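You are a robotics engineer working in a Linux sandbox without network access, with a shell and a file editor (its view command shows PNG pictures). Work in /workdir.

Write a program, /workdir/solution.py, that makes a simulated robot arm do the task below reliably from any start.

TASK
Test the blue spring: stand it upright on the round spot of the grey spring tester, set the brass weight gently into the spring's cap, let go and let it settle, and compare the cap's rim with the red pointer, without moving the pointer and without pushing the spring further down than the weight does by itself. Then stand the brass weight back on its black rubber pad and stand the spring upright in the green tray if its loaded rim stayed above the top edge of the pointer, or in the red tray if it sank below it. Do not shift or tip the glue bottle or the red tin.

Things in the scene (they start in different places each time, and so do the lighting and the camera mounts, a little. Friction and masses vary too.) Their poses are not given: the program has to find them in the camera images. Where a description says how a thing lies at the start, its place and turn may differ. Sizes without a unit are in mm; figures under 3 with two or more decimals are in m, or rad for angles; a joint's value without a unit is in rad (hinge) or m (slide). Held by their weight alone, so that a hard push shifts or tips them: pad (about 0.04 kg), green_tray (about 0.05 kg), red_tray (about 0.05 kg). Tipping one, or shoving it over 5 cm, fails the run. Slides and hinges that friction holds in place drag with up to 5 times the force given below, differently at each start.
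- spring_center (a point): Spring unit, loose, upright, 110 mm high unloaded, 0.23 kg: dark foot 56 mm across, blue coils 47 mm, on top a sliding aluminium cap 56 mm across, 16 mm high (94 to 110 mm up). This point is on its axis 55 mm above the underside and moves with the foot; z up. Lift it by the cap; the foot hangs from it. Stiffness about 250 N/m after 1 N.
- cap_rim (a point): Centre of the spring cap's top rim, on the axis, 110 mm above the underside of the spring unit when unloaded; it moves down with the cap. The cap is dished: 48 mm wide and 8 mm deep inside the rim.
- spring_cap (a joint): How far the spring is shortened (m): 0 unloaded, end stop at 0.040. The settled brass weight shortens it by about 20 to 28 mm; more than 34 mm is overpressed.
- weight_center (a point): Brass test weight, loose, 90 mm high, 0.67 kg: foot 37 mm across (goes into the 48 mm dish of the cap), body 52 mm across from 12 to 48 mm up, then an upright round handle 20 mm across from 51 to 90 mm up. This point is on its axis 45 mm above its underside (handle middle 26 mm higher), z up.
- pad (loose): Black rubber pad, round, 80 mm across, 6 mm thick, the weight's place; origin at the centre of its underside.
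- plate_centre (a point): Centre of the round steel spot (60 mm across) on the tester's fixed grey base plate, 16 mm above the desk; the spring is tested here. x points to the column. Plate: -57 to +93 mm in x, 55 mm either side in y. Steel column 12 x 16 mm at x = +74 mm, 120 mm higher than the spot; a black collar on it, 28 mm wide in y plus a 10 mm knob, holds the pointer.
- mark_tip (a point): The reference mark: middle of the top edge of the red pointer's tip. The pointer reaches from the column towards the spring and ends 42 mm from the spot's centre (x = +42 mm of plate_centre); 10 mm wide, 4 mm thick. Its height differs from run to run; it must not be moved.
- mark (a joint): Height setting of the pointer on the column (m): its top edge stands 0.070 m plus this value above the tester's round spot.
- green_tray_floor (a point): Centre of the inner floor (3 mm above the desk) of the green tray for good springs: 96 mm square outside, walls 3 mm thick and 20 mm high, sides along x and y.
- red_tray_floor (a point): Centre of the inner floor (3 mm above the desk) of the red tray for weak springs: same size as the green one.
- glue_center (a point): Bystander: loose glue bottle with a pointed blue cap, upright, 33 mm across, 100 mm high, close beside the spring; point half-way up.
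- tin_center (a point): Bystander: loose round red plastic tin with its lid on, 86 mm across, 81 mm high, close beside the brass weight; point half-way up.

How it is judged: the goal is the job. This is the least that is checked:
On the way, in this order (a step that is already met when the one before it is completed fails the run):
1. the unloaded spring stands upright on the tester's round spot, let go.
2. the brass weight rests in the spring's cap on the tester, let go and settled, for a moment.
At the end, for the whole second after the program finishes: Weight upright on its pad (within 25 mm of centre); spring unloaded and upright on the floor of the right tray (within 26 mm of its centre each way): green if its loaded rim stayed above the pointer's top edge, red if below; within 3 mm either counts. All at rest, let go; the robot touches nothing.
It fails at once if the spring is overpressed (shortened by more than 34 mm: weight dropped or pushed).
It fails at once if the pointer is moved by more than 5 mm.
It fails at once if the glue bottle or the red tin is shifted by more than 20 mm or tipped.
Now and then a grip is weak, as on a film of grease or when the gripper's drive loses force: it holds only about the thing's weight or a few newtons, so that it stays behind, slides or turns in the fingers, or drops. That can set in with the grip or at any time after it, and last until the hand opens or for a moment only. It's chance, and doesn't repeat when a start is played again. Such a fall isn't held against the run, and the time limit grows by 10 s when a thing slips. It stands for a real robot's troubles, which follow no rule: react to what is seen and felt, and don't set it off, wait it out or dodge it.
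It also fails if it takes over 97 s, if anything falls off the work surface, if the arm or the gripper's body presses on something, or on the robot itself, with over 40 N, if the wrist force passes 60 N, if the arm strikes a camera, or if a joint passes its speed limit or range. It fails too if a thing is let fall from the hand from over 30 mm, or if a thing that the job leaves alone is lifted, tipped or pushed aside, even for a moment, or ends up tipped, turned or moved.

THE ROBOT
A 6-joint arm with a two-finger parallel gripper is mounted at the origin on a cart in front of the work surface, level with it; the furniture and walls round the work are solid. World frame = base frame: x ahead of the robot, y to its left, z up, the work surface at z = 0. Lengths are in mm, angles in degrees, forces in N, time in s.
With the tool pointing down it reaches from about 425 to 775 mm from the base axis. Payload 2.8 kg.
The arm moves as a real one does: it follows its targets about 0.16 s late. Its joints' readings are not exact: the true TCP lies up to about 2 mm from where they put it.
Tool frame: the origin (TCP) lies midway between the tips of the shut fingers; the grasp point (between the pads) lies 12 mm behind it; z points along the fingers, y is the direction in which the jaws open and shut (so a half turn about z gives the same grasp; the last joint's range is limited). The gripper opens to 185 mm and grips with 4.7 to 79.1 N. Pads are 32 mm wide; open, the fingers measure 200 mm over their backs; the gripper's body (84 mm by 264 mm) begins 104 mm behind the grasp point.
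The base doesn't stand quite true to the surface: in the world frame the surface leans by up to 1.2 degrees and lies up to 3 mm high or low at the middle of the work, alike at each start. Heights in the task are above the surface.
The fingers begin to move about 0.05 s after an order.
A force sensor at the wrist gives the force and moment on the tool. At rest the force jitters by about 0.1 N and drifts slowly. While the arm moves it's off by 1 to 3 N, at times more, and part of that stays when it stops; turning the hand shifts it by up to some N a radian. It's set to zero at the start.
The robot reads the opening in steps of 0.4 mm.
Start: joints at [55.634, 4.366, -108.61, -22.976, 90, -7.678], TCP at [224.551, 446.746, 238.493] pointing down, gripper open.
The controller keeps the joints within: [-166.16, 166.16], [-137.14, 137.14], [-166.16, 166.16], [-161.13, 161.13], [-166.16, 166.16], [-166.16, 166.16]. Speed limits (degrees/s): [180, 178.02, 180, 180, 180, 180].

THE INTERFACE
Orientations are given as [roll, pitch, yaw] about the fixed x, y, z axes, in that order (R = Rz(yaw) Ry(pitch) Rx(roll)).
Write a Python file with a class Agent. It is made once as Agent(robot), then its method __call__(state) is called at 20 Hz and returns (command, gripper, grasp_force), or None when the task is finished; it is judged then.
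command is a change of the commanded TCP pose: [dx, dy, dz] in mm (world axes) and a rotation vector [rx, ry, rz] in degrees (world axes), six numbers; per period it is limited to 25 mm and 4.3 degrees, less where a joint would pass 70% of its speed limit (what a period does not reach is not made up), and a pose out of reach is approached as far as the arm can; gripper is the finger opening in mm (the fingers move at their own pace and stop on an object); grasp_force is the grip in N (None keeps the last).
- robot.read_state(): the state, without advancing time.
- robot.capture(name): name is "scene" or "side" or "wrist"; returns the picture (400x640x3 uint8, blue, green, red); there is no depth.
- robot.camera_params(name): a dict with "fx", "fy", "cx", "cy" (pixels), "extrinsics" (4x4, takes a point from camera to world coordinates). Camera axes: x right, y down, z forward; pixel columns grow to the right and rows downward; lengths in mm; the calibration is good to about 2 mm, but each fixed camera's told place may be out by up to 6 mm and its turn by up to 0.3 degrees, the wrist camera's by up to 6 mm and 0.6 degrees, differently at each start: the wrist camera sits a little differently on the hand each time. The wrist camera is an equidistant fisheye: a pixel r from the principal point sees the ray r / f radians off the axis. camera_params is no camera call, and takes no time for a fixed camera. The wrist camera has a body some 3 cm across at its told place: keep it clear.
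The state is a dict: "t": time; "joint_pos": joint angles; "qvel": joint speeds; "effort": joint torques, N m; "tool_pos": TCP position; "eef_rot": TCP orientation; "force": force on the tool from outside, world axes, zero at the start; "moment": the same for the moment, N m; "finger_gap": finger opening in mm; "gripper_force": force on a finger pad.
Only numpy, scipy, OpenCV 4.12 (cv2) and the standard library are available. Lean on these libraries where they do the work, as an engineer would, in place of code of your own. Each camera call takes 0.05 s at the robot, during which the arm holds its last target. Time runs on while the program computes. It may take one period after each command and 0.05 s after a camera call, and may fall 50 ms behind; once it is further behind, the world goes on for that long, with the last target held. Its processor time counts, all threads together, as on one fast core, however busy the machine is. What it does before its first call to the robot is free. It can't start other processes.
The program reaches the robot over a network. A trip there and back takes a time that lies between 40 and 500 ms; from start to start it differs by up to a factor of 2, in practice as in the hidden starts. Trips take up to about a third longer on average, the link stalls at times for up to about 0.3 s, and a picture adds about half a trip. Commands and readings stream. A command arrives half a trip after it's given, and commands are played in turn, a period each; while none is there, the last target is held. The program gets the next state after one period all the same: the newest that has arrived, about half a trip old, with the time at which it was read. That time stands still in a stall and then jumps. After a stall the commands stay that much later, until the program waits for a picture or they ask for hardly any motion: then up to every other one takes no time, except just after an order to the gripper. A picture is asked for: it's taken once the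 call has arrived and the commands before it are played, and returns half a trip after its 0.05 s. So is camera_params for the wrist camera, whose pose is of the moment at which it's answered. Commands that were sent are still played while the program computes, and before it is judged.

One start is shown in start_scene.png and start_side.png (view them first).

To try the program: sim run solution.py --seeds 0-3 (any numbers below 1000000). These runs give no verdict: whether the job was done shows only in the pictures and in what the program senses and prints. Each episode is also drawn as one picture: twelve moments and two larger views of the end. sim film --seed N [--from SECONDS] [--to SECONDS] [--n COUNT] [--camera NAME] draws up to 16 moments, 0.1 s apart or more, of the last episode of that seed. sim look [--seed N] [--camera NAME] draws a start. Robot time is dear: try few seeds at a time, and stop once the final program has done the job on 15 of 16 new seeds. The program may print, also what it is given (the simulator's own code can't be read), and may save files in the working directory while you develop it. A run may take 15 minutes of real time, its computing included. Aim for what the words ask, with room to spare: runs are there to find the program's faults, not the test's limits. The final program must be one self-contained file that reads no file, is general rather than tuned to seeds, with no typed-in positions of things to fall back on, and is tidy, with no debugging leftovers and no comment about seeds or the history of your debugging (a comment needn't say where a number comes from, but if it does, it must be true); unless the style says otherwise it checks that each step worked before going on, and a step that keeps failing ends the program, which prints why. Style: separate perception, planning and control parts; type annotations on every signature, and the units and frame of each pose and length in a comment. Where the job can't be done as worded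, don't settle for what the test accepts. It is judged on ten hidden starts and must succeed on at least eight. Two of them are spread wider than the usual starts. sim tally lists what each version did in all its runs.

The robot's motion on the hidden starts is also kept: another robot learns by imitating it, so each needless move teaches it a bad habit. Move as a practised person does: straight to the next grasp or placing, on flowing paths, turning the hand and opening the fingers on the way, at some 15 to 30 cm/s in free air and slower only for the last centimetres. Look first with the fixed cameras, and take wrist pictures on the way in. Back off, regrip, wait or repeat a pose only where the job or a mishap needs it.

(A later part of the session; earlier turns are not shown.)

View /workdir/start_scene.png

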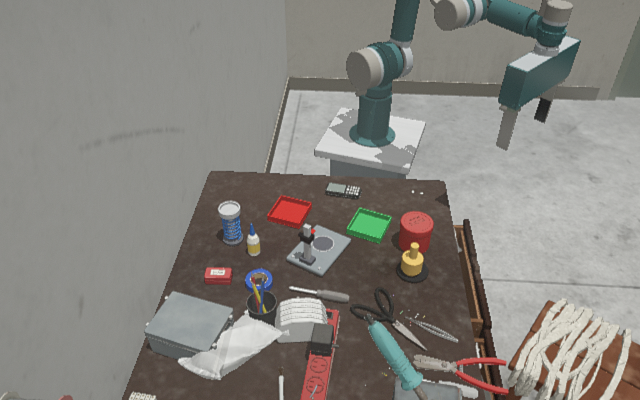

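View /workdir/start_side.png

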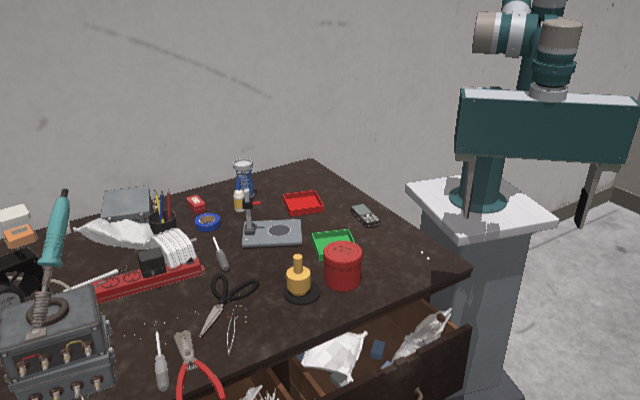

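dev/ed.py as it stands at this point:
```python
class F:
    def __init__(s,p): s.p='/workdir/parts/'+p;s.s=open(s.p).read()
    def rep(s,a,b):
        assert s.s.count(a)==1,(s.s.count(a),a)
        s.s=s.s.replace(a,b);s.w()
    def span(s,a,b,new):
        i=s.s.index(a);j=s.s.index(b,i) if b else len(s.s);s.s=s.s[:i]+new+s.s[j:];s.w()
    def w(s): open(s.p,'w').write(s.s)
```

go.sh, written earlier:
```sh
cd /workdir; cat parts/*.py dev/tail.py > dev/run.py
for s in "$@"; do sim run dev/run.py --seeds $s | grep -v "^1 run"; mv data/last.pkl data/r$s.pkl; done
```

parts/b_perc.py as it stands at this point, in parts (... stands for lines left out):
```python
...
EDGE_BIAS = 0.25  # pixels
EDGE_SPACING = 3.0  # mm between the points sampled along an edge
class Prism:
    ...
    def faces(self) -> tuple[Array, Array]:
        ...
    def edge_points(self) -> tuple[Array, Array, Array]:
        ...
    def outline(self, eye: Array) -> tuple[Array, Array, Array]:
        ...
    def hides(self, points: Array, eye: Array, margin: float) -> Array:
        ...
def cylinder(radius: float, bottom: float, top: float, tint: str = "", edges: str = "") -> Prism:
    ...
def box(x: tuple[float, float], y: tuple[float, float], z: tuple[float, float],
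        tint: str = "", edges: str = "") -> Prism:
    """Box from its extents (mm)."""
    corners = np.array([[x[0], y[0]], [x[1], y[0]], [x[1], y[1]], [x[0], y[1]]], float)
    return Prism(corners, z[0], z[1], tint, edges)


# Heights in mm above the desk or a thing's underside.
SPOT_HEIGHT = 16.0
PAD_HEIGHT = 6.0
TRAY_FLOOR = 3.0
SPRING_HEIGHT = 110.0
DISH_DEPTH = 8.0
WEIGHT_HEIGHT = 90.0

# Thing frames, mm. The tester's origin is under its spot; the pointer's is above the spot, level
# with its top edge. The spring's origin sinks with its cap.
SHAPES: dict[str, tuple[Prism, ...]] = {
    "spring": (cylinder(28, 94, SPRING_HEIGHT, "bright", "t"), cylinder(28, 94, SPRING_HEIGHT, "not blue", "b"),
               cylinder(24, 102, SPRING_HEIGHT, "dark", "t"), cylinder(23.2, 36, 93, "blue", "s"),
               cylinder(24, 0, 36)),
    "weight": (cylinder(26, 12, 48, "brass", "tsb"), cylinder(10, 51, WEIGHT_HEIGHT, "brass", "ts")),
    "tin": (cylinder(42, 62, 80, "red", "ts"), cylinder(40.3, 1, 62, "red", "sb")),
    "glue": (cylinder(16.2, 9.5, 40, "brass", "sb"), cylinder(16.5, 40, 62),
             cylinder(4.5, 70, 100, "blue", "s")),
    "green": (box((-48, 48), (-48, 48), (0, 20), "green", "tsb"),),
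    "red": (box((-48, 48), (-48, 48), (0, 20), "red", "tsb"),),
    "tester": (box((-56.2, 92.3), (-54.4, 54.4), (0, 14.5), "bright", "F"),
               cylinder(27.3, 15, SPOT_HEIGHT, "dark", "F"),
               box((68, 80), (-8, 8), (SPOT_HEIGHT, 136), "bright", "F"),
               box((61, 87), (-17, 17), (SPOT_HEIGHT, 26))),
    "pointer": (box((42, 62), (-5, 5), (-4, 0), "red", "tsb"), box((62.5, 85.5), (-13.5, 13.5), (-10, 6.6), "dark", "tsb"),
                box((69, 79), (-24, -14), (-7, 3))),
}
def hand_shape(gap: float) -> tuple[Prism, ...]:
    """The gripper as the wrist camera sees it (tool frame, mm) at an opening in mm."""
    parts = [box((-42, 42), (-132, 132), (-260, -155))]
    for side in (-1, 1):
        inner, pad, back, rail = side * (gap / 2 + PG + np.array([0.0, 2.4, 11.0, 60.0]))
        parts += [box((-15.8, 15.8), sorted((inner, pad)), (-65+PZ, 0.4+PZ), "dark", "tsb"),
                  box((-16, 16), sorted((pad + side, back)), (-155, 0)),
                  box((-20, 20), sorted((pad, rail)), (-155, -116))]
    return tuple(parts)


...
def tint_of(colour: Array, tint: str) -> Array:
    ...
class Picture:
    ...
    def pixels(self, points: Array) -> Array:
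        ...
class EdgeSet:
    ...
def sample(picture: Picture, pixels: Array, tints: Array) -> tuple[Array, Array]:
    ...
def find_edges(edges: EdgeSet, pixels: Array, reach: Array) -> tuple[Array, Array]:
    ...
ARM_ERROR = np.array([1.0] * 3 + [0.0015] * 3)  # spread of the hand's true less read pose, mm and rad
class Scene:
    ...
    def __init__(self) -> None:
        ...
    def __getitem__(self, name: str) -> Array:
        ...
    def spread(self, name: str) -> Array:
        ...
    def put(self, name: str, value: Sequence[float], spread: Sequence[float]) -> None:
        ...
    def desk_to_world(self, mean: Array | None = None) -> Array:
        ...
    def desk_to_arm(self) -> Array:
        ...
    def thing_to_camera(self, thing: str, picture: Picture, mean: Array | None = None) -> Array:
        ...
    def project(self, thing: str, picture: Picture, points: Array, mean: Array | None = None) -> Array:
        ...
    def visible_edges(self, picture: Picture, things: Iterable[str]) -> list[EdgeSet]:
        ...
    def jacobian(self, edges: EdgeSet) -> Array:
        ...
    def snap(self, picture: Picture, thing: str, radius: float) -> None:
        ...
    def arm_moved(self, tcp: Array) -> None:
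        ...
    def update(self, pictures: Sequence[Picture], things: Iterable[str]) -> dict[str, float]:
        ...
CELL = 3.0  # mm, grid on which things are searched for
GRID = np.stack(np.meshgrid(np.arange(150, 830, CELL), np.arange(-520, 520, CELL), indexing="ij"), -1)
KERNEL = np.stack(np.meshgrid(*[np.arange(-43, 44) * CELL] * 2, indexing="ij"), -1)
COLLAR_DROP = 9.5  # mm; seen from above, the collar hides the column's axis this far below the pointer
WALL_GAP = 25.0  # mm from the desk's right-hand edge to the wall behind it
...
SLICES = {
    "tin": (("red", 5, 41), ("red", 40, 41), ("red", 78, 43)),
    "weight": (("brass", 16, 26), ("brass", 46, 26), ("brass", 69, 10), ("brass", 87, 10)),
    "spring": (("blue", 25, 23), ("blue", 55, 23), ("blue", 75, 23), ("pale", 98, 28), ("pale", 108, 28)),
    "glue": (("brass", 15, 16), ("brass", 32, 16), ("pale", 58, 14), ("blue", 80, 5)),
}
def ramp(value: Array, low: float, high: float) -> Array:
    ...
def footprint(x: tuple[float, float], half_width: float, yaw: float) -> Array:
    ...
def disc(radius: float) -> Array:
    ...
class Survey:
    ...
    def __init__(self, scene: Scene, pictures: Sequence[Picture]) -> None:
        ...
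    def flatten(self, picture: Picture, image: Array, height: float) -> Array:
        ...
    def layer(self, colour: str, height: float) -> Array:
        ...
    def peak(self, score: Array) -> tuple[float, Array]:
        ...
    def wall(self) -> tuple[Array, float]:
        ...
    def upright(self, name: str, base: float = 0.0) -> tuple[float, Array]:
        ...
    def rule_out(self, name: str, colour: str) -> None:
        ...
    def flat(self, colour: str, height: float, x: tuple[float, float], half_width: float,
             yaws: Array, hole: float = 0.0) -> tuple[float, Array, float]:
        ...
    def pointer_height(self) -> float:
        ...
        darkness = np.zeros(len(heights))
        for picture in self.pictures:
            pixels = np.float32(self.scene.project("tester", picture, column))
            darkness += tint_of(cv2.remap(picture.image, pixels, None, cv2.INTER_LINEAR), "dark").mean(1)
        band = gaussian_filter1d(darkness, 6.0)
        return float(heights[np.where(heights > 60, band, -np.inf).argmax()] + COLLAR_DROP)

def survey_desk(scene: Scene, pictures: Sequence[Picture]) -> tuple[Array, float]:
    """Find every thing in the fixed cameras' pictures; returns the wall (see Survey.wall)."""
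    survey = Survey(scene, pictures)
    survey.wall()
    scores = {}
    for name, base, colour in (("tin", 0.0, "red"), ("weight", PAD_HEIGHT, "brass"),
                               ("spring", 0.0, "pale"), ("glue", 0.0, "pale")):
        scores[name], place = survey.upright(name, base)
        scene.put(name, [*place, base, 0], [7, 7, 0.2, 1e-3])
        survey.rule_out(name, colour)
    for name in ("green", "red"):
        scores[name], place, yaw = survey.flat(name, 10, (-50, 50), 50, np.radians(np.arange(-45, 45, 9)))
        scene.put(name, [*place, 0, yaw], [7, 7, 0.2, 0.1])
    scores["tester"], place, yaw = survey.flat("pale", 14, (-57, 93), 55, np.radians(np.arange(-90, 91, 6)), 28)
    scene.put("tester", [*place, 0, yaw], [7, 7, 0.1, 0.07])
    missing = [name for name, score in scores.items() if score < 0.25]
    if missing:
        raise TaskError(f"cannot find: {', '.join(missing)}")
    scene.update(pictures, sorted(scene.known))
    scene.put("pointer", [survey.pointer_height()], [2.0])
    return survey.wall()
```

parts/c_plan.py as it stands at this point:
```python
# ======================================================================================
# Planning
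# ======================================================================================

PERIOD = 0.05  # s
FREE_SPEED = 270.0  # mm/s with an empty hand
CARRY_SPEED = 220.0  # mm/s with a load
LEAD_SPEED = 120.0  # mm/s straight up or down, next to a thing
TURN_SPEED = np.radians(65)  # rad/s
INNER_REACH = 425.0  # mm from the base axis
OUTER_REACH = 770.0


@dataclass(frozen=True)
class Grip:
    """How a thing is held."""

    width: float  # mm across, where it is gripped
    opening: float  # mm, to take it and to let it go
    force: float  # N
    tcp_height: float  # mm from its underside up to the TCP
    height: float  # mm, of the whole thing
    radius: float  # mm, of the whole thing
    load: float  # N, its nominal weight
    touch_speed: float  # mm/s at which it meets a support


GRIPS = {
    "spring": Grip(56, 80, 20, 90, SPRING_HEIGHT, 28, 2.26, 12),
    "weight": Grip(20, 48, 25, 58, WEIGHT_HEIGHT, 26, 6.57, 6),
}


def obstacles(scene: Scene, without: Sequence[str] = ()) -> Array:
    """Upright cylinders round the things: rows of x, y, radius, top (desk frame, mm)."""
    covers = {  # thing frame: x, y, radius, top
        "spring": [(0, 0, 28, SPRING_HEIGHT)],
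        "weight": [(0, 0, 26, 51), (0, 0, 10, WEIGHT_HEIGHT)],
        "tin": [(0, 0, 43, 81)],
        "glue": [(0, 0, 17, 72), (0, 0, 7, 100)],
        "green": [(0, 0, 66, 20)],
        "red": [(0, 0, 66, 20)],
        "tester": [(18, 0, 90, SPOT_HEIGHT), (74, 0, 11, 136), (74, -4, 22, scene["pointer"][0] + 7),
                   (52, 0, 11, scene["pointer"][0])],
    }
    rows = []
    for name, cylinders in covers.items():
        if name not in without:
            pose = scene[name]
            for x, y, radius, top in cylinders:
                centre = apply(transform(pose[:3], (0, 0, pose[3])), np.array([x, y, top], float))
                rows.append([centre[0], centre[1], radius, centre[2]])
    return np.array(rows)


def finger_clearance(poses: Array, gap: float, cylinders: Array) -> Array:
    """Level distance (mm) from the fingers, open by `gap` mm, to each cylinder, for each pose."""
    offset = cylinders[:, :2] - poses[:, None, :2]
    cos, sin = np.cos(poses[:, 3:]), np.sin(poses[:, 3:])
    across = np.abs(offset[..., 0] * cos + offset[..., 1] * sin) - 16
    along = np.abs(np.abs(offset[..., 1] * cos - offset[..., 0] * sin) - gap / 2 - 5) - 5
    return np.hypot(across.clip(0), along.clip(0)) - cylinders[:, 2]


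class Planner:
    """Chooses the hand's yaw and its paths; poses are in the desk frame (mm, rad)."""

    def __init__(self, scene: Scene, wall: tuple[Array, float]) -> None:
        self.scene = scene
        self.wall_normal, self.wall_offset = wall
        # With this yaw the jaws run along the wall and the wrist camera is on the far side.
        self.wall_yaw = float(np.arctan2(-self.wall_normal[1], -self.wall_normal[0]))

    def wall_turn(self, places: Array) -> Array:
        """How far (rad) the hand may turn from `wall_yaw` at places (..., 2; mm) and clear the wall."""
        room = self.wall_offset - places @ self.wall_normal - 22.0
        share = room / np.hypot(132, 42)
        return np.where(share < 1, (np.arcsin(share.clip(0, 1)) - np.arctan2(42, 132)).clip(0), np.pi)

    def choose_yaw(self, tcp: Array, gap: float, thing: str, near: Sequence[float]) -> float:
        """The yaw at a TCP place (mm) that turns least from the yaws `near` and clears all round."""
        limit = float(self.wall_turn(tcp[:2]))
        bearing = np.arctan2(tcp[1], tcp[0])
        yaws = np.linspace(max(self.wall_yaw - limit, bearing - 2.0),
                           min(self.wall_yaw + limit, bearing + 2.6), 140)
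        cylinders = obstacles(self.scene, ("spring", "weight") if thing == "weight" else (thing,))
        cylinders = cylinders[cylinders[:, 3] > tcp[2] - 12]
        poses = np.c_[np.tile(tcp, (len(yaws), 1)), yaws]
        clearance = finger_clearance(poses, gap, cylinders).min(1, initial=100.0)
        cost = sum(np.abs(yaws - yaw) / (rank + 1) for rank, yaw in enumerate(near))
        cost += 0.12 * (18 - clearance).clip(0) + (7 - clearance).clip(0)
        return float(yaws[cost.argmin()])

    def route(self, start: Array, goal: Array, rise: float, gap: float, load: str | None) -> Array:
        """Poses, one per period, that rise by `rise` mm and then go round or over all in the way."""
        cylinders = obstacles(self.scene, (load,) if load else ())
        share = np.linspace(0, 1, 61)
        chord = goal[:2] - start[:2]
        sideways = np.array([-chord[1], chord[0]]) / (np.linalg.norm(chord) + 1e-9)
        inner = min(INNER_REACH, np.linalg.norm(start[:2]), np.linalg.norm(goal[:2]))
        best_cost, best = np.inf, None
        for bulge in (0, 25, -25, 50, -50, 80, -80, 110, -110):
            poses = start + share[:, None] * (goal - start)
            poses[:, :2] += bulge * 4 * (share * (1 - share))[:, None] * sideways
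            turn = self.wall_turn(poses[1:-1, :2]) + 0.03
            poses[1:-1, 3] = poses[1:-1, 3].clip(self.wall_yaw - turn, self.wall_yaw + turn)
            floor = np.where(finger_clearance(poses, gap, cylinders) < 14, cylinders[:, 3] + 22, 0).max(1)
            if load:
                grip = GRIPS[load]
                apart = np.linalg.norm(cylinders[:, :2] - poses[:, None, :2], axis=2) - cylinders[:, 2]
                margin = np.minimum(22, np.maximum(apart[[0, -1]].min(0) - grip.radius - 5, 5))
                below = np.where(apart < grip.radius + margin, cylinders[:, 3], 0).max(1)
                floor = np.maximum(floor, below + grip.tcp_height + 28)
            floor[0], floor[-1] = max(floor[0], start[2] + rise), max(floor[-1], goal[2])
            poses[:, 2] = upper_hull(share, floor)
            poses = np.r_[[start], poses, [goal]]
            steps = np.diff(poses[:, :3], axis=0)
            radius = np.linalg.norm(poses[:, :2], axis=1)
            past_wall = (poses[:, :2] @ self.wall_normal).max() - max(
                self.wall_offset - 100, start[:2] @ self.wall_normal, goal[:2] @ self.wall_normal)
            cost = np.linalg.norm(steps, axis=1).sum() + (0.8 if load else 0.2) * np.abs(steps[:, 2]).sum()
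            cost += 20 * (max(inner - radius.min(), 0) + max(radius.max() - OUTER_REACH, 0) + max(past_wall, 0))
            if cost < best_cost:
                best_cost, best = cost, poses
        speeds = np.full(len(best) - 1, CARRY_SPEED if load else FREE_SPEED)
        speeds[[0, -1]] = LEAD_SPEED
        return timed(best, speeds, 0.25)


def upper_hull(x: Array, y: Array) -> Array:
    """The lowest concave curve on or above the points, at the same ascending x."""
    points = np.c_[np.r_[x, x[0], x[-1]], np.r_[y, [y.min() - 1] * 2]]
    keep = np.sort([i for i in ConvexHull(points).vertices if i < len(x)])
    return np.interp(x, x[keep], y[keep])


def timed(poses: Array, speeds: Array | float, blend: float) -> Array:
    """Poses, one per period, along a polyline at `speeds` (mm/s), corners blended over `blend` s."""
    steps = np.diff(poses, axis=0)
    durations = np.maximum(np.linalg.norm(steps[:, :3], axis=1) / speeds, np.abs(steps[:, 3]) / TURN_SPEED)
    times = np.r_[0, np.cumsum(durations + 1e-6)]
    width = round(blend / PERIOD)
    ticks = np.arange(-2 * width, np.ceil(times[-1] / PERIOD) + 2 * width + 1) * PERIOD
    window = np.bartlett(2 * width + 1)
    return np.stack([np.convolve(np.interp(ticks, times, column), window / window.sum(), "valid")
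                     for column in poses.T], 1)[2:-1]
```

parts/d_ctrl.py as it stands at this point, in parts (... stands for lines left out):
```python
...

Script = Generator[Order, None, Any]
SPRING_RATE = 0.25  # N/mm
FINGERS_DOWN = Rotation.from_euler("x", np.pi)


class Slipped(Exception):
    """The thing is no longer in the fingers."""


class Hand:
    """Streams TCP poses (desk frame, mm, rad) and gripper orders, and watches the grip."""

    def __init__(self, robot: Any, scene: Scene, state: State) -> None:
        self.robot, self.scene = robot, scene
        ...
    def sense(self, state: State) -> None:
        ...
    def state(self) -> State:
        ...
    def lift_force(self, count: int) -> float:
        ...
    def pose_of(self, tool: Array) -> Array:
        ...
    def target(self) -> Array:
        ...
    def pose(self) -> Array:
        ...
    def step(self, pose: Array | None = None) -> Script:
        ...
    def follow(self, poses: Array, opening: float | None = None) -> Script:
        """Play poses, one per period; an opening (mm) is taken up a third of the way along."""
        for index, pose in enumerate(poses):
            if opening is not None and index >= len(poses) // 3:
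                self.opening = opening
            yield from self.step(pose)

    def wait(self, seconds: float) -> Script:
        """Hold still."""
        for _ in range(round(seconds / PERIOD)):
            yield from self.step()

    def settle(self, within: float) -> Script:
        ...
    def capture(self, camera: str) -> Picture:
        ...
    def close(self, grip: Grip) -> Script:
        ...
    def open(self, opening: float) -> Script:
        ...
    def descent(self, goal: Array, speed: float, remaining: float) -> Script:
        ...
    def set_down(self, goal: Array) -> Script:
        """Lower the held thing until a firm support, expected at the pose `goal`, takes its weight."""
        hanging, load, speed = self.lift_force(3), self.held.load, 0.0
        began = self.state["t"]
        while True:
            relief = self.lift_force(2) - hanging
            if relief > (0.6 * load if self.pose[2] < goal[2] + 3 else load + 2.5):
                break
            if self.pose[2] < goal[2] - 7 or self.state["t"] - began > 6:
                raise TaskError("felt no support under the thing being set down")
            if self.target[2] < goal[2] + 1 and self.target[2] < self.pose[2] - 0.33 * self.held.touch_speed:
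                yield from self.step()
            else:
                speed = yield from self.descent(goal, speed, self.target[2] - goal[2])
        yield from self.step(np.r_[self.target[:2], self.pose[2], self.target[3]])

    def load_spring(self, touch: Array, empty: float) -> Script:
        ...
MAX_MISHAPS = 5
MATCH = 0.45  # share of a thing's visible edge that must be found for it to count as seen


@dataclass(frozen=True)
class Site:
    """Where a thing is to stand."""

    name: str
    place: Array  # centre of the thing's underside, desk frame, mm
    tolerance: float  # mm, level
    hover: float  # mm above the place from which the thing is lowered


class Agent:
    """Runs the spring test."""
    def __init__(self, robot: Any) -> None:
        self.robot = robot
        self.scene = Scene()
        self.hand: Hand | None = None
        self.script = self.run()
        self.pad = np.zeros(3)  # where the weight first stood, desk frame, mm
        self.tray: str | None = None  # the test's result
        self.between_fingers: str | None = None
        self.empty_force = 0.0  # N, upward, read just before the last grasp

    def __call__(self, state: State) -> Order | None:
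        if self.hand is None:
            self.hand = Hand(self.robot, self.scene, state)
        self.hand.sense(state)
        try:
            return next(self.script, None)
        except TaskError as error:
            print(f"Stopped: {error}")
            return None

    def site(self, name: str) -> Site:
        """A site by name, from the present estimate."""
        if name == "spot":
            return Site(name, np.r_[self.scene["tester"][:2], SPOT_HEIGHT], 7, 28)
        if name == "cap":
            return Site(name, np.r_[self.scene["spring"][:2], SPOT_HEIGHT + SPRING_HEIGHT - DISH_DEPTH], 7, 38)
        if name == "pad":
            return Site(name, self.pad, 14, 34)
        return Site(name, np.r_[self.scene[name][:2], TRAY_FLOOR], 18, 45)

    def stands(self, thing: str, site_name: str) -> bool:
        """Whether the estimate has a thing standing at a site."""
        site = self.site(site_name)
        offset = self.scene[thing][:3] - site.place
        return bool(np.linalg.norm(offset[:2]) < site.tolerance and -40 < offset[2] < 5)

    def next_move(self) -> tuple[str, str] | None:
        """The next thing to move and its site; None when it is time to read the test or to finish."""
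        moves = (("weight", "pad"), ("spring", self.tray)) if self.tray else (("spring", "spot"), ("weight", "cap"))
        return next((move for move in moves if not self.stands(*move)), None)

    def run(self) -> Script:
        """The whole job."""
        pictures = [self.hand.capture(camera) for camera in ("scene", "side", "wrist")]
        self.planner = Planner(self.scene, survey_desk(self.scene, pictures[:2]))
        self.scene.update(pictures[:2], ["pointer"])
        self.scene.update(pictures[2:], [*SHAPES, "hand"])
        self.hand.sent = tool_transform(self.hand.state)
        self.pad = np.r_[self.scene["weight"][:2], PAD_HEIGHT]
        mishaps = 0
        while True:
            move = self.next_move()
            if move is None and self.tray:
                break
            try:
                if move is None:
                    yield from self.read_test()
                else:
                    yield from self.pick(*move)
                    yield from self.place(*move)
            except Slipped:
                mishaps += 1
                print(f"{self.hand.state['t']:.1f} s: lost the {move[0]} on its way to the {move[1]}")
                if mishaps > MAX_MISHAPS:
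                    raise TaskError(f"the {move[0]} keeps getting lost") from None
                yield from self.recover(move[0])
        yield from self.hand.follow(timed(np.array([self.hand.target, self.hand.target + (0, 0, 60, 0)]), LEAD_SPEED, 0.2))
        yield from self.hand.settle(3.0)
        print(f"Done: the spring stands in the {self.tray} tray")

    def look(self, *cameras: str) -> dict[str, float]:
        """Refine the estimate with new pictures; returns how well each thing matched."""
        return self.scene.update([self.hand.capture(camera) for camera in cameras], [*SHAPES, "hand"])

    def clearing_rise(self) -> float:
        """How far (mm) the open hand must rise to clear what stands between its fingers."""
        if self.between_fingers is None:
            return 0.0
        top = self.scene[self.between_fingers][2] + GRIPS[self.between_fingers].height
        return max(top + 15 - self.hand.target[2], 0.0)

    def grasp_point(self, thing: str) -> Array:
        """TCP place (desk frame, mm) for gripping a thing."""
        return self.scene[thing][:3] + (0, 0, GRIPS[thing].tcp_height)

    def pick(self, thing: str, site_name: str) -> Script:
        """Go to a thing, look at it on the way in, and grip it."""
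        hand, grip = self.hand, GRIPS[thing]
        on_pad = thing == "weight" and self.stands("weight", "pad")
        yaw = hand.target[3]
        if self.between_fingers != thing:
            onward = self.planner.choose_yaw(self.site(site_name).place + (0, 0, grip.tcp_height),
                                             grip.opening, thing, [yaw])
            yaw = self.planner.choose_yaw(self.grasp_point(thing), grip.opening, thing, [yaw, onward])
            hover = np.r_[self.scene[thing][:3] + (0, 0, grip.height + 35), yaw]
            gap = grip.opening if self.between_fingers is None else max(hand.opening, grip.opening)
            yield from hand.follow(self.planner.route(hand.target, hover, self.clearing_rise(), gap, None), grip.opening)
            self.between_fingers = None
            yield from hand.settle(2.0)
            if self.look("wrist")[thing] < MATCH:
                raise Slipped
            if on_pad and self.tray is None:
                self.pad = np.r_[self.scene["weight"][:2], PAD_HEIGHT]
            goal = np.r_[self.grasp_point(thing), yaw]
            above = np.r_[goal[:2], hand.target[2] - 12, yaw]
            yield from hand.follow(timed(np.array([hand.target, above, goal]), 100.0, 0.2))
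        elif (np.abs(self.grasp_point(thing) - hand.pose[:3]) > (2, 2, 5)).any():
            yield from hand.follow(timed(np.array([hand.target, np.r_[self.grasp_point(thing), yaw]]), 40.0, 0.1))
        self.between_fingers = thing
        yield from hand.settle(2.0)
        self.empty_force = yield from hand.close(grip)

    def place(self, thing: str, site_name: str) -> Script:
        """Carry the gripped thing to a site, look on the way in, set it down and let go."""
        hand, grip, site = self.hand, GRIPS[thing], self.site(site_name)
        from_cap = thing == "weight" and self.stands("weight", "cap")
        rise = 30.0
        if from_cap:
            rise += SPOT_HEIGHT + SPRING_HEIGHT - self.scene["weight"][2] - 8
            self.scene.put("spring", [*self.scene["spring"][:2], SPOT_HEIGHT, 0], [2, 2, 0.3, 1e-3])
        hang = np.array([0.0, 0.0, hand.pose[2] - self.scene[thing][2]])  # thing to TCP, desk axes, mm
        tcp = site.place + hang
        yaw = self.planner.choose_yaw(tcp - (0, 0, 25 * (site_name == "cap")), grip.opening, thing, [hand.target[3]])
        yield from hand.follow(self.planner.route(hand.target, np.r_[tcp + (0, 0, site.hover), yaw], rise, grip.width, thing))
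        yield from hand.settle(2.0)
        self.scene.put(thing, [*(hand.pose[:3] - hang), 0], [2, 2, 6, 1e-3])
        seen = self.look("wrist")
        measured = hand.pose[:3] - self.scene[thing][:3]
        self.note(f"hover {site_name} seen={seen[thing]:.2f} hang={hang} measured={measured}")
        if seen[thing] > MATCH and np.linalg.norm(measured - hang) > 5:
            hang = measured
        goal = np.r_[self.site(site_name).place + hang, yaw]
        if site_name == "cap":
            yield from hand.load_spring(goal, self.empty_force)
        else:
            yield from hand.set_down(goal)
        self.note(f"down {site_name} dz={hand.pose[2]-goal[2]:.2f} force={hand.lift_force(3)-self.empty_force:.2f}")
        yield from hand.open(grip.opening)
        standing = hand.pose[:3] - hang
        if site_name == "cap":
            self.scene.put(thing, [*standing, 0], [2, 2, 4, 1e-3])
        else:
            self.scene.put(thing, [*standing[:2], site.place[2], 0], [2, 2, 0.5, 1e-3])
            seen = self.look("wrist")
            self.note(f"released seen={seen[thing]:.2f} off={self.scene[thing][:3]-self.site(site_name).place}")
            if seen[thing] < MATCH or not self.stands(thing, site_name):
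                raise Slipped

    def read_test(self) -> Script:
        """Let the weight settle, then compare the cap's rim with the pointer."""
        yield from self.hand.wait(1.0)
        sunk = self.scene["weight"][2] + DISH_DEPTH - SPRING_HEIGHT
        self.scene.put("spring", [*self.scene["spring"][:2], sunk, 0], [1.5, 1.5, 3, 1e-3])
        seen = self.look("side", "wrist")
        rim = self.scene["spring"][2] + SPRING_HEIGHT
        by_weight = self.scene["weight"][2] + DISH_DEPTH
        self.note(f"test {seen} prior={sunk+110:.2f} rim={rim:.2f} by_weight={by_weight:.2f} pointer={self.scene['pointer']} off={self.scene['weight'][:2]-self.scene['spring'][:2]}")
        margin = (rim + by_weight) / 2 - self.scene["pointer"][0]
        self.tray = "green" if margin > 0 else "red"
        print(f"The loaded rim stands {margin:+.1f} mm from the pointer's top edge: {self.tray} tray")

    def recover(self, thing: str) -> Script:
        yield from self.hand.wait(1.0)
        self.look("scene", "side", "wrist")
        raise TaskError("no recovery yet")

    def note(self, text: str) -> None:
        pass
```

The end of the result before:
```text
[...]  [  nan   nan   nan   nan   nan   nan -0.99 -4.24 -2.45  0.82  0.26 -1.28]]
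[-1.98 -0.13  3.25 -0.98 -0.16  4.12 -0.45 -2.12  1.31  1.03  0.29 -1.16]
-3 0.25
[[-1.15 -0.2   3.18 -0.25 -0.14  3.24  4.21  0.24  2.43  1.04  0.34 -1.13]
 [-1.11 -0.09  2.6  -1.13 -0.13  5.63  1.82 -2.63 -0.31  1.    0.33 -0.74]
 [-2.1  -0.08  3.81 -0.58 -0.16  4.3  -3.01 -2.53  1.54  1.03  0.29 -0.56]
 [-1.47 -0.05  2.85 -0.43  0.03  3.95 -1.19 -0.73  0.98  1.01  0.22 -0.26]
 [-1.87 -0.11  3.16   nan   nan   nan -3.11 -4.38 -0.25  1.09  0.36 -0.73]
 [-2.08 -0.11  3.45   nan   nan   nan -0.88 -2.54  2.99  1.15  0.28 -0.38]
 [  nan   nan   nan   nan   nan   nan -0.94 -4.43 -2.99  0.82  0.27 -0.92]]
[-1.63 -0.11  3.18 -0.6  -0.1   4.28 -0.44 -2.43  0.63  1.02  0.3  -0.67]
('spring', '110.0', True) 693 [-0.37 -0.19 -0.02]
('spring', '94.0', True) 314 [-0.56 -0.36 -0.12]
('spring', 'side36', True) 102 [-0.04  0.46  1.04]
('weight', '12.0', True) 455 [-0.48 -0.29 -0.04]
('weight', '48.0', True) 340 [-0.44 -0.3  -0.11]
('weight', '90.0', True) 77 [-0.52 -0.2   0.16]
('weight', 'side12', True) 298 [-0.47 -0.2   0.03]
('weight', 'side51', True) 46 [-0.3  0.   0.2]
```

```bash
cd /workdir/dev; python3 - <<'E'
from ed import F
f=F('b_perc.py')
f.rep("PZ=PG=0\n","");f.rep("(-65+PZ, 0.4+PZ)","(-67.5, -2.1)");f.rep("gap / 2 + PG + np.array([0.0, 2.4, 11.0, 60.0])","gap / 2 + np.array([0.25, 2.65, 11.0, 60.0])")
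f.rep('cylinder(28, 94, SPRING_HEIGHT, "bright", "t"), cylinder(28, 94,','cylinder(27.7, 94, SPRING_HEIGHT, "bright", "t"), cylinder(27.6, 94,')
f.rep('cylinder(23.2, 36','cylinder(23.5, 36')
f.rep('cylinder(26, 12, 48, "brass", "tsb"), cylinder(10, 51','cylinder(25.65, 12, 48, "brass", "tsb"), cylinder(9.9, 51')
f.rep('''def survey_desk(''','''def find_again(scene: Scene, pictures: Sequence[Picture], name: str) -> bool:
    """Search the fixed cameras' pictures for a thing that has gone astray."""
    survey = Survey(scene, pictures)
    survey.wall()
    survey.rule_out("glue", "brass")
    bases = (2.0, SPOT_HEIGHT, 94.0) if name == "weight" else (2.0, SPOT_HEIGHT)
    score, place, base = max(((*survey.upright(name, base), base) for base in bases), key=lambda hit: hit[0])
    scene.put(name, [*place, base, 0], [5, 5, 5, 1e-3])
    seen = scene.update(pictures, [name])[name]
    print("find", name, score, base, seen, scene[name])
    return seen > 0.55


def survey_desk(''')
f=F('c_plan.py')
f.rep("Grip(56, 80, 20, 90,","Grip(56, 80, 20, 88,");f.rep("Grip(20, 48, 25, 58,","Grip(20, 48, 25, 56,")
f.rep('''"spring": [(0, 0, 28, SPRING_HEIGHT)],''','''"spring": [(0, 0, 28, SPRING_HEIGHT + max(SPOT_HEIGHT - scene["spring"][2], 0))],''')
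f=F('d_ctrl.py')
f.rep('''    """The thing is no longer in the fingers."""
''','''    """The thing is not, or no longer, in the fingers."""


class Astray(Exception):
    """The thing is not seen where it should be."""
''')
f.rep('''            if self.pose[2] < goal[2] - 7 or self.state["t"] - began > 6:
                raise TaskError("felt no support under the thing being set down")
''','''            if self.pose[2] < goal[2] - 8 or self.state["t"] - began > 6:
                break
''')
f.span("        self.pad = np.zeros(3)","    def __call__",'''        self.pad: Array | None = None  # where the weight first stood, desk frame, mm
        self.tray: str | None = None  # the test's result
        self.between_fingers: str | None = None
        self.empty_force = 0.0  # N, upward, read just before the last grasp

''')
f.span("    def site(","    def stands",'''    def site(self, name: str) -> Site:
        """A site by name, from the present estimate."""
        if name == "spot":
            return Site(np.r_[self.scene["tester"][:2], SPOT_HEIGHT], 7, 28)
        if name == "cap":
            return Site(np.r_[self.scene["spring"][:2], SPOT_HEIGHT + SPRING_HEIGHT - DISH_DEPTH], 9, 38)
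        if name == "pad":
            return Site(self.pad, 15, 34)
        return Site(np.r_[self.scene[name][:2], TRAY_FLOOR], 20, 45)

''')
f.rep("    name: str\n    place: Array","    place: Array")
f.span("    def run(self)","    def note(",'''    def run(self) -> Script:
        """The whole job."""
        hand = self.hand
        pictures = [hand.capture(camera) for camera in ("scene", "side", "wrist")]
        self.planner = Planner(self.scene, survey_desk(self.scene, pictures[:2]))
        self.scene.update(pictures[:2], ["pointer"])
        self.scene.update(pictures[2:], [*SHAPES, "hand"])
        hand.sent = tool_transform(hand.state)
        mishaps = 0
        while (move := self.next_move()) or not self.tray:
            try:
                if move:
                    yield from self.pick(*move)
                    yield from self.place(*move)
                else:
                    yield from self.read_test()
            except (Slipped, Astray) as mishap:
                thing = move[0] if move else "weight"
                mishaps += 1
                print(f"{hand.state['t']:.1f} s: the {thing} "
                      + ("slipped" if isinstance(mishap, Slipped) else "is not where it should be"))
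                if mishaps > MAX_MISHAPS:
                    raise TaskError(f"the {thing} keeps getting lost") from None
                yield from self.recover(thing, isinstance(mishap, Slipped))
        yield from hand.rise(self.clearing_rise() + 20)
        yield from hand.settle(4.0)
        print(f"Done: the weight is on its pad and the spring in the {self.tray} tray")

    def look(self, *cameras: str, search: str | None = None) -> dict[str, float]:
        """Refine the estimate with new pictures; returns how well each thing matched.

        The thing named by `search` is sought round its expected place in the last picture.
        """
        pictures = [self.hand.capture(camera) for camera in cameras]
        seen = self.scene.update(pictures, [name for name in (*SHAPES, "hand") if name != search])
        if search:
            self.scene.snap(pictures[-1], search, 18.0)
            seen |= self.scene.update(pictures, [search])
        return seen

    def clearing_rise(self) -> float:
        """How far (mm) the hand must rise for the fingers to clear what stands between them."""
        if self.between_fingers is None:
            return 0.0
        top = self.scene[self.between_fingers][2] + GRIPS[self.between_fingers].height
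        return max(top + 15 - self.hand.target[2], 0.0)

    def grasp_point(self, thing: str) -> Array:
        """TCP place (desk frame, mm) for gripping a thing."""
        return self.scene[thing][:3] + (0, 0, GRIPS[thing].tcp_height)

    def pick(self, thing: str, site_name: str) -> Script:
        """Go to a thing, look at it on the way in, and grip it."""
        hand, grip, planner = self.hand, GRIPS[thing], self.planner
        yaw = hand.target[3]
        if self.between_fingers != thing:
            onward = yaw if thing == "weight" else planner.choose_yaw(
                self.site(site_name).place + (0, 0, grip.tcp_height), thing, [yaw])
            yaw = planner.choose_yaw(self.grasp_point(thing), thing, [yaw, onward])
            hover = np.r_[self.scene[thing][:3] + (0, 0, grip.height + 35), yaw]
            gap = max(hand.opening, grip.opening) if self.between_fingers else grip.opening
            yield from hand.follow(planner.route(hand.target, hover, self.clearing_rise(), gap, None), grip.opening)
            self.between_fingers = None
            yield from hand.settle(2.0)
            seen = self.look("wrist", search=thing)
            self.note(f"pick {thing} seen={seen[thing]:.2f} {self.scene[thing]} moved={self.scene[thing][:2]-hover[:2]} yaw={np.degrees(yaw):.0f}")
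            if seen[thing] < MATCH:
                raise Astray
            if thing == "weight" and self.pad is None:
                self.pad = np.r_[self.scene["weight"][:2], PAD_HEIGHT]
            goal = np.r_[self.grasp_point(thing), planner.choose_yaw(self.grasp_point(thing), thing, [yaw])]
            above = np.r_[goal[:2], hand.target[2] - 12, goal[3]]
            yield from hand.follow(timed(np.array([hand.target, above, goal]), 100.0, 0.2))
        elif (np.abs(self.grasp_point(thing) - hand.pose[:3]) > (2, 2, 6)).any():
            yield from hand.follow(timed(np.array([hand.target, np.r_[self.grasp_point(thing), yaw]]), 40.0, 0.1))
        self.between_fingers = thing
        yield from hand.settle(2.0)
        self.empty_force = yield from hand.close(grip)

    def place(self, thing: str, site_name: str) -> Script:
        """Carry the gripped thing to a site, look on the way in, set it down and let go."""
        hand, grip, scene, site = self.hand, GRIPS[thing], self.scene, self.site(site_name)
        from_cap = thing == "weight" and self.stands("weight", "cap")
        hang = np.array([0.0, 0.0, hand.pose[2] - scene[thing][2]])  # underside to TCP, desk axes, mm
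        tcp = site.place + hang
        yaw = self.planner.choose_yaw(tcp - (0, 0, 25 * (site_name == "cap")), thing, [hand.target[3]])
        hover = np.r_[tcp + (0, 0, site.hover), yaw]
        yield from hand.follow(self.planner.route(hand.target, hover, self.clearing_rise(), grip.width, thing))
        yield from hand.settle(2.0)
        if from_cap:
            scene.put("spring", [*scene["spring"][:2], SPOT_HEIGHT, 0], [2, 2, 0.3, 1e-3])
        scene.put(thing, [*(hand.pose[:3] - hang), 0], [3, 3, 8, 1e-3])
        seen = self.look("wrist")
        measured = hand.pose[:3] - scene[thing][:3]
        self.note(f"hover {site_name} seen={seen[thing]:.2f} hang={hang[2]:.1f} measured={measured-hang}")
        if seen[thing] > MATCH and np.linalg.norm(measured - hang) > 4.5:
            hang = measured
        goal = np.r_[self.site(site_name).place + hang, yaw]
        if site_name == "cap":
            yield from hand.load_spring(goal, self.empty_force)
        else:
            yield from hand.set_down(goal)
        self.note(f"down {site_name} dz={hand.pose[2]-goal[2]:.2f} force={hand.lift_force(3)-self.empty_force:.2f}")
        yield from hand.open(grip.opening)
        standing = hand.pose[:3] - hang
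        if site_name == "cap":
            scene.put(thing, [*standing[:2], standing[2] - 1.5, 0], [2, 2, 3, 1e-3])
            return
        scene.put(thing, [*standing[:2], site.place[2], 0], [2, 2, 0.5, 1e-3])
        seen = self.look("wrist")
        self.note(f"released seen={seen[thing]:.2f} off={self.scene[thing][:3]-self.site(site_name).place}")
        if seen[thing] < MATCH or not self.stands(thing, site_name):
            raise Astray

    def read_test(self) -> Script:
        """Let the weight settle, then compare the cap's rim with the pointer."""
        scene = self.scene
        yield from self.hand.wait(0.9)
        sunk = scene["weight"][2] + DISH_DEPTH - SPRING_HEIGHT
        scene.put("spring", [*scene["spring"][:2], sunk, 0], [1.5, 1.5, 3, 1e-3])
        seen = self.look("side", "wrist")
        rim = scene["spring"][2] + SPRING_HEIGHT
        by_weight = scene["weight"][2] + DISH_DEPTH
        self.note(f"test s={seen['spring']:.2f} w={seen['weight']:.2f} p={seen['pointer']:.2f} prior={sunk+110:.2f} rim={rim:.2f} by_weight={by_weight:.2f} pointer={self.scene['pointer']} off={self.scene['weight'][:2]-self.scene['spring'][:2]}")
        if min(seen["spring"], seen["weight"]) < MATCH:
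            raise Astray
        margin = (rim + by_weight) / 2 - scene["pointer"][0]
        self.tray = "green" if margin > 0 else "red"
        print(f"The loaded rim stands {margin:+.1f} mm from the pointer's top edge: {self.tray} tray")

    def recover(self, thing: str, slipped: bool) -> Script:
        """Open the hand and find out where a lost thing is."""
        hand, scene, grip = self.hand, self.scene, GRIPS[thing]
        stayed = slipped and np.linalg.norm(hand.pose[:3] - self.grasp_point(thing)) < 70 and not self.stands_in_air(thing)
        hand.held, hand.opening = None, grip.opening
        self.between_fingers = thing
        if (rise := self.clearing_rise()) > 0:
            yield from hand.open(grip.opening)
            yield from hand.rise(rise + 10)
        self.between_fingers = None
        if stayed:
            return  # the next pick looks for it from above
        yield from hand.wait(1.0)
        pictures = [hand.capture(camera) for camera in ("scene", "side")]
        for name in ("weight", "spring"):
            if (name == thing or scene.update(pictures, [name])[name] < MATCH) and not find_again(scene, pictures, name):
                hand.capture("wrist")
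                raise TaskError(f"cannot find the {name} standing anywhere")

    def stands_in_air(self, thing: str) -> bool:
        return self.scene.spread(thing)[2] > 0.8 and self.scene[thing][2] > 20 and not self.stands("weight", "cap")

''')
f.rep('''    def wait(self''','''    def rise(self, distance: float) -> Script:
        """Move straight up by so many mm."""
        yield from self.follow(timed(np.array([self.target, self.target + (0, 0, distance, 0)]), LEAD_SPEED, 0.2))

    def wait(self''')
f=F('c_plan.py')
f.rep("tcp: Array, gap: float, thing: str, near","tcp: Array, thing: str, near")
f.rep("finger_clearance(poses, gap, cylinders).min(1, initial","finger_clearance(poses, GRIPS[thing].opening, cylinders).min(1, initial")
E
bash go.sh 0 2 20 23 1 3 4 5
```

```text
seed 0: ran (34.68 s, 1.27 s of it while the program computed)
  peaks (forces smoothed over 0.04 s; joint_speed as a share of its limit): {'wrist_N': 10.34, 'joint_speed': 0.49}
  printed:
    3.33 pick spring seen=0.67 [555.97 323.64  -0.04   0.  ] moved=[ 1.51 -2.71] yaw=62
    7.72 hover spot seen=0.61 hang=89.3 measured=[1.27 0.01 1.7 ]
    8.83 down spot dz=-0.64 force=-0.18
    9.43 released seen=0.69 off=[-0.48  0.26 -0.21]
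    11.58 pick weight seen=0.69 [ 531.   -272.65    6.     -0.  ] moved=[-0.65 -0.5 ] yaw=76
    15.49 hover cap seen=0.97 hang=56.0 measured=[0.01 0.48 2.14]
    17.15 down cap dz=-21.47 force=-0.49
    18.84 test s=0.75 w=0.81 p=0.92 prior=102.07 rim=101.07 by_weight=99.57 pointer=[113.08] off=[-0.11  0.04]
    The loaded rim stands -12.8 mm from the pointer's top edge: red tray
    21.82 hover pad seen=1.00 hang=59.9 measured=[-0.08 -0.44 -0.54]
    23.68 down pad dz=-1.78 force=-0.92
    24.27 released seen=0.64 off=[ 0.25  0.19 -0.05]
    26.43 pick spring seen=0.67 [583.94 -70.63  16.    -0.  ] moved=[-0.46  0.14] yaw=131
    30.08 hover red seen=0.65 hang=88.6 measured=[-0.37 -0.34  0.29]
    31.71 down red dz=-1.45 force=-0.10
    32.33 released seen=0.67 off=[-0.34 -0.39 -0.14]
    Done: the weight is on its pad and the spring in the red tray
    desk [ 1.05  0.33 -0.89] cam [-3.34 -4.22 -0.01  0.17  0.41  0.42]
seed 0 drawn, picture: /workdir/pics/film_34_0.png
seed 2: ran (38.4 s, 1.12 s of it while the program computed)
  peaks (forces smoothed over 0.04 s; joint_speed as a share of its limit): {'wrist_N': 15.05, 'joint_speed': 0.29}
  printed:
    5.17 pick spring seen=0.85 [ 640.99 -295.34    0.02   -0.  ] moved=[ -8.4  -11.38] yaw=102
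    9.44 hover spot seen=0.83 hang=89.2 measured=[-0.52  0.7   1.85]
    10.40 down spot dz=0.60 force=-0.62
    11.00 released seen=0.82 off=[ 0.23 -0.15 -0.11]
    13.57 pick weight seen=0.69 [440.59 243.08   6.03  -0.  ] moved=[-0.08 -0.46] yaw=134
    18.22 hover cap seen=0.97 hang=56.0 measured=[0.02 0.26 2.36]
    19.93 down cap dz=-23.22 force=-0.47
    21.62 test s=0.71 w=0.79 p=0.92 prior=100.04 rim=100.71 by_weight=100.20 pointer=[105.76] off=[-0.02 -1.08]
    The loaded rim stands -5.3 mm from the pointer's top edge: red tray
    25.26 hover pad seen=1.00 hang=57.2 measured=[ 0.26  0.48 -0.41]
    26.86 down pad dz=-0.58 force=0.86
    27.46 released seen=0.64 off=[ 0.21 -0.39 -0.  ]
    30.16 pick spring seen=0.73 [ 511.81 -115.55   15.99    0.  ] moved=[-0.4  -0.01] yaw=135
    34.19 hover red seen=0.86 hang=88.7 measured=[0.45 0.13 0.85]
    35.45 down red dz=0.63 force=0.55
    36.04 released seen=0.86 off=[ 0.03  0.93 -0.03]
    Done: the weight is on its pad and the spring in the red tray
    desk [ 0.91  0.29 -1.18] cam [-1.2  -4.46 -2.77  0.16 -0.17 -0.16]
seed 2 drawn, picture: /workdir/pics/film_35_2.png
seed 20: ran (32.77 s, 1.16 s of it while the program computed)
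  peaks (forces smoothed over 0.04 s; joint_speed as a share of its limit): {'wrist_N': 8.79, 'joint_speed': 0.43}
  printed:
    2.83 pick spring seen=0.79 [480.53 295.8   -0.04   0.  ] moved=[-1.52 -0.46] yaw=63
    6.73 hover spot seen=0.79 hang=89.3 measured=[0.73 0.31 1.53]
    7.75 down spot dz=-0.54 force=0.56
    8.22 released seen=0.87 off=[-0.74  0.01 -0.11]
    10.53 pick weight seen=0.72 [ 508.2  -314.09    5.97    0.  ] moved=[-1.34 -1.84] yaw=89
    14.56 hover cap seen=1.00 hang=56.0 measured=[-0.23  0.77  3.01]
    16.37 down cap dz=-22.47 force=-0.25
    17.88 test s=0.84 w=0.78 p=0.96 prior=101.22 rim=100.80 by_weight=100.39 pointer=[99.33] off=[0.35 0.86]
    The loaded rim stands +1.3 mm from the pointer's top edge: green tray
    21.07 hover pad seen=1.00 hang=58.0 measured=[ 0.07 -0.63  1.05]
    22.68 down pad dz=-1.13 force=-0.22
    23.16 released seen=0.79 off=[ 0.28  0.18 -0.03]
    25.53 pick spring seen=0.74 [466.27 -22.97  16.     0.  ] moved=[-0.31  0.12] yaw=35
    28.74 hover green seen=0.86 hang=88.8 measured=[ 0.29 -0.12  0.42]
    30.05 down green dz=-1.08 force=0.81
    30.52 released seen=0.90 off=[-0.05 -0.67 -0.04]
    Done: the weight is on its pad and the spring in the green tray
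    desk [ 1.02  0.24 -0.59] cam [-1.27 -0.67  1.31  0.36  0.2   0.27]
seed 20 drawn, picture: /workdir/pics/film_36_20.png
seed 23: ran (33.42 s, 1.18 s of it while the program computed)
  peaks (forces smoothed over 0.04 s; joint_speed as a share of its limit): {'wrist_N': 8.79, 'joint_speed': 0.46}
  printed:
    3.18 pick spring seen=0.71 [521.51 229.66  -0.02   0.  ] moved=[-1.06 -1.87] yaw=62
    6.59 hover spot seen=0.75 hang=89.3 measured=[1.26 0.28 1.98]
    7.61 down spot dz=0.22 force=0.46
    8.10 released seen=0.77 off=[-0.77  0.57 -0.16]
    10.65 pick weight seen=0.67 [ 564.24 -317.71    6.02    0.  ] moved=[-1.27 -2.03] yaw=100
    14.95 hover cap seen=1.00 hang=56.0 measured=[-0.07  1.27  2.5 ]
    16.57 down cap dz=-21.48 force=-0.71
    18.10 test s=0.76 w=0.78 p=0.99 prior=101.76 rim=101.73 by_weight=100.32 pointer=[107.93] off=[ 0.46 -0.2 ]
    The loaded rim stands -6.9 mm from the pointer's top edge: red tray
    21.52 hover pad seen=0.97 hang=59.1 measured=[-0.17 -0.19  0.81]
    23.12 down pad dz=-1.37 force=-0.70
    23.60 released seen=0.64 off=[ 0.16  0.   -0.11]
    26.09 pick spring seen=0.71 [594.02  40.43  16.     0.  ] moved=[-0.3 -0.1] yaw=133
    29.38 hover red seen=0.80 hang=88.4 measured=[-0.44  0.01  0.33]
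    30.68 down red dz=-0.92 force=0.58
    31.17 released seen=0.81 off=[-0.05  0.3  -0.1 ]
    Done: the weight is on its pad and the spring in the red tray
    desk [ 1.11  0.24 -0.74] cam [-1.04 -2.35  3.23  0.42 -0.12 -0.11]
seed 23 drawn, picture: /workdir/pics/film_37_23.png
seed 1: ran (34.11 s, 1.27 s of it while the program computed)
  peaks (forces smoothed over 0.04 s; joint_speed as a share of its limit): {'wrist_N': 8.75, 'joint_speed': 0.23}
  printed:
    4.62 pick spring seen=0.82 [ 625.42 -200.39   -0.      0.  ] moved=[-4.45 -3.33] yaw=63
    7.82 hover spot seen=0.84 hang=89.2 measured=[-0.14  0.41  0.97]
    8.84 down spot dz=0.20 force=0.72
    9.33 released seen=0.85 off=[ 0.24  0.04 -0.11]
    11.72 pick weight seen=0.68 [590.49 220.51   6.01   0.  ] moved=[ 0.1  -0.18] yaw=46
    15.88 hover cap seen=1.00 hang=56.0 measured=[0.75 0.41 1.34]
    17.60 down cap dz=-23.18 force=-0.54
    19.13 test s=0.69 w=0.79 p=0.98 prior=100.33 rim=101.00 by_weight=99.97 pointer=[96.8] off=[-0.53 -0.88]
    The loaded rim stands +3.7 mm from the pointer's top edge: green tray
    22.37 hover pad seen=1.00 hang=57.7 measured=[ 0.76  0.85 -0.72]
    23.92 down pad dz=-0.98 force=-0.50
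    24.42 released seen=0.61 off=[-0.17 -0.31 -0.02]
    26.71 pick spring seen=0.76 [562.33 -91.54  16.     0.  ] moved=[0.24 0.18] yaw=45
    30.05 hover green seen=0.81 hang=88.5 measured=[-0.48 -0.38  0.19]
    31.35 down green dz=-0.94 force=0.78
    31.84 released seen=0.95 off=[ 0.59  0.94 -0.09]
    Done: the weight is on its pad and the spring in the green tray
    desk [ 0.95  0.27 -1.09] cam [ 3.24 -3.01 -0.84  0.24  0.13  0.35]
seed 1 drawn, picture: /workdir/pics/film_38_1.png
seed 3: ran (32.67 s, 1.36 s of it while the program computed)
  peaks (forces smoothed over 0.04 s; joint_speed as a share of its limit): {'wrist_N': 8.85, 'joint_speed': 0.42}
  printed:
    3.17 pick spring seen=0.68 [585.51 342.83  -0.03   0.  ] moved=[-1.   -0.55] yaw=62
    8.27 hover spot seen=0.57 hang=89.2 measured=[0.6  0.27 0.95]
    9.48 down spot dz=-2.14 force=-0.25
    9.97 released seen=0.63 off=[-0.09  0.06 -0.19]
    11.80 pick weight seen=0.66 [ 654.19 -252.25    6.     -0.  ] moved=[-0.18 -0.09] yaw=78
    15.33 hover cap seen=1.00 hang=56.0 measured=[-0.25  0.41  1.51]
    16.99 down cap dz=-21.55 force=-0.69
    18.53 test s=0.73 w=0.81 p=0.96 prior=101.73 rim=101.69 by_weight=100.84 pointer=[89.93] off=[0.47 0.57]
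    The loaded rim stands +11.3 mm from the pointer's top edge: green tray
    21.26 hover pad seen=1.00 hang=58.5 measured=[-0.35 -1.27 -0.06]
    22.87 down pad dz=-0.95 force=-0.59
    23.36 released seen=0.64 off=[ 0.35  0.63 -0.05]
    25.27 pick spring seen=0.60 [ 589.45 -126.03   15.92    0.  ] moved=[ 0.37 -0.1 ] yaw=41
    28.57 hover green seen=0.63 hang=88.5 measured=[-0.14  0.48  0.22]
    29.90 down green dz=-0.96 force=0.88
    30.40 released seen=0.75 off=[-0.08 -0.31 -0.07]
    Done: the weight is on its pad and the spring in the green tray
    desk [ 0.92  0.34 -0.94] cam [-1.4  -1.07  1.59  0.18  0.27  0.22]
seed 3 drawn, picture: /workdir/pics/film_39_3.png
seed 4: ran (36.15 s, 1.32 s of it while the program computed)
  peaks (forces smoothed over 0.04 s; joint_speed as a share of its limit): {'wrist_N': 8.78, 'joint_speed': 0.35}
  printed:
    4.85 pick spring seen=0.80 [ 566.4  -212.88    0.01    0.  ] moved=[-3.7 -1.8] yaw=62
    8.63 hover spot seen=0.83 hang=89.1 measured=[-0.11  0.11  0.33]
    9.79 down spot dz=-0.48 force=0.56
    10.39 released seen=0.83 off=[ 0.46  0.41 -0.06]
    12.76 pick weight seen=0.65 [477.34 248.53   6.06   0.  ] moved=[-0.08  0.41] yaw=22
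    17.09 hover cap seen=1.00 hang=56.1 measured=[1.24 0.17 2.87]
    18.71 down cap dz=-21.50 force=-0.82
    20.40 test s=0.79 w=0.79 p=0.98 prior=102.20 rim=101.66 by_weight=100.72 pointer=[106.45] off=[-0.12 -0.88]
    The loaded rim stands -5.3 mm from the pointer's top edge: red tray
    23.63 hover pad seen=0.97 hang=58.8 measured=[ 0.27  0.54 -0.36]
    25.29 down pad dz=-0.59 force=-1.61
    25.89 released seen=0.64 off=[-0.   -0.28 -0.02]
    28.29 pick spring seen=0.84 [599.14  -2.86  15.94  -0.  ] moved=[-0.36  0.84] yaw=21
    31.82 hover red seen=0.85 hang=88.6 measured=[-0.35 -0.37  0.27]
    33.19 down red dz=-0.33 force=-0.16
    33.78 released seen=0.86 off=[ 0.31  0.16 -0.09]
    Done: the weight is on its pad and the spring in the red tray
    desk [ 0.95  0.34 -1.52] cam [-0.47  1.66 -5.07  0.14  0.01  0.46]
seed 4 drawn, picture: /workdir/pics/film_40_4.png
seed 5: ran (34.22 s, 1.32 s of it while the program computed)
  peaks (forces smoothed over 0.04 s; joint_speed as a share of its limit): {'wrist_N': 8.93, 'joint_speed': 0.23}
  printed:
    4.91 pick spring seen=0.78 [ 526.2  -256.39    0.01    0.  ] moved=[-2.72 -0.84] yaw=63
    9.40 hover spot seen=0.80 hang=89.1 measured=[-0.15  0.36  1.29]
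    10.38 down spot dz=0.87 force=0.41
    10.89 released seen=0.78 off=[0.08 0.47 0.01]
    12.85 pick weight seen=0.69 [637.19 250.87   6.08  -0.  ] moved=[-0.   -0.24] yaw=33
    16.55 hover cap seen=1.00 hang=56.1 measured=[0.96 0.03 3.15]
    18.18 down cap dz=-21.17 force=-0.55
    19.82 test s=0.67 w=0.85 p=0.99 prior=102.30 rim=100.98 by_weight=101.05 pointer=[88.56] off=[ 0.11 -0.79]
    The loaded rim stands +12.5 mm from the pointer's top edge: green tray
    22.67 hover pad seen=1.00 hang=58.6 measured=[0.84 0.61 0.99]
    24.27 down pad dz=-0.61 force=-0.86
    24.83 released seen=0.67 off=[ 0.04 -0.39 -0.02]
    26.75 pick spring seen=0.73 [577.05  87.18  16.01   0.  ] moved=[0.57 0.48] yaw=32
    30.07 hover green seen=0.89 hang=88.8 measured=[-0.94  0.04 -0.65]
    31.34 down green dz=-0.38 force=0.57
    31.87 released seen=0.94 off=[-0.31  1.49 -0.05]
    Done: the weight is on its pad and the spring in the green tray
    desk [ 0.99  0.24 -0.81] cam [-2.3   3.64 -2.16 -0.01  0.06 -0.08]
seed 5 drawn, picture: /workdir/pics/film_41_5.png
```

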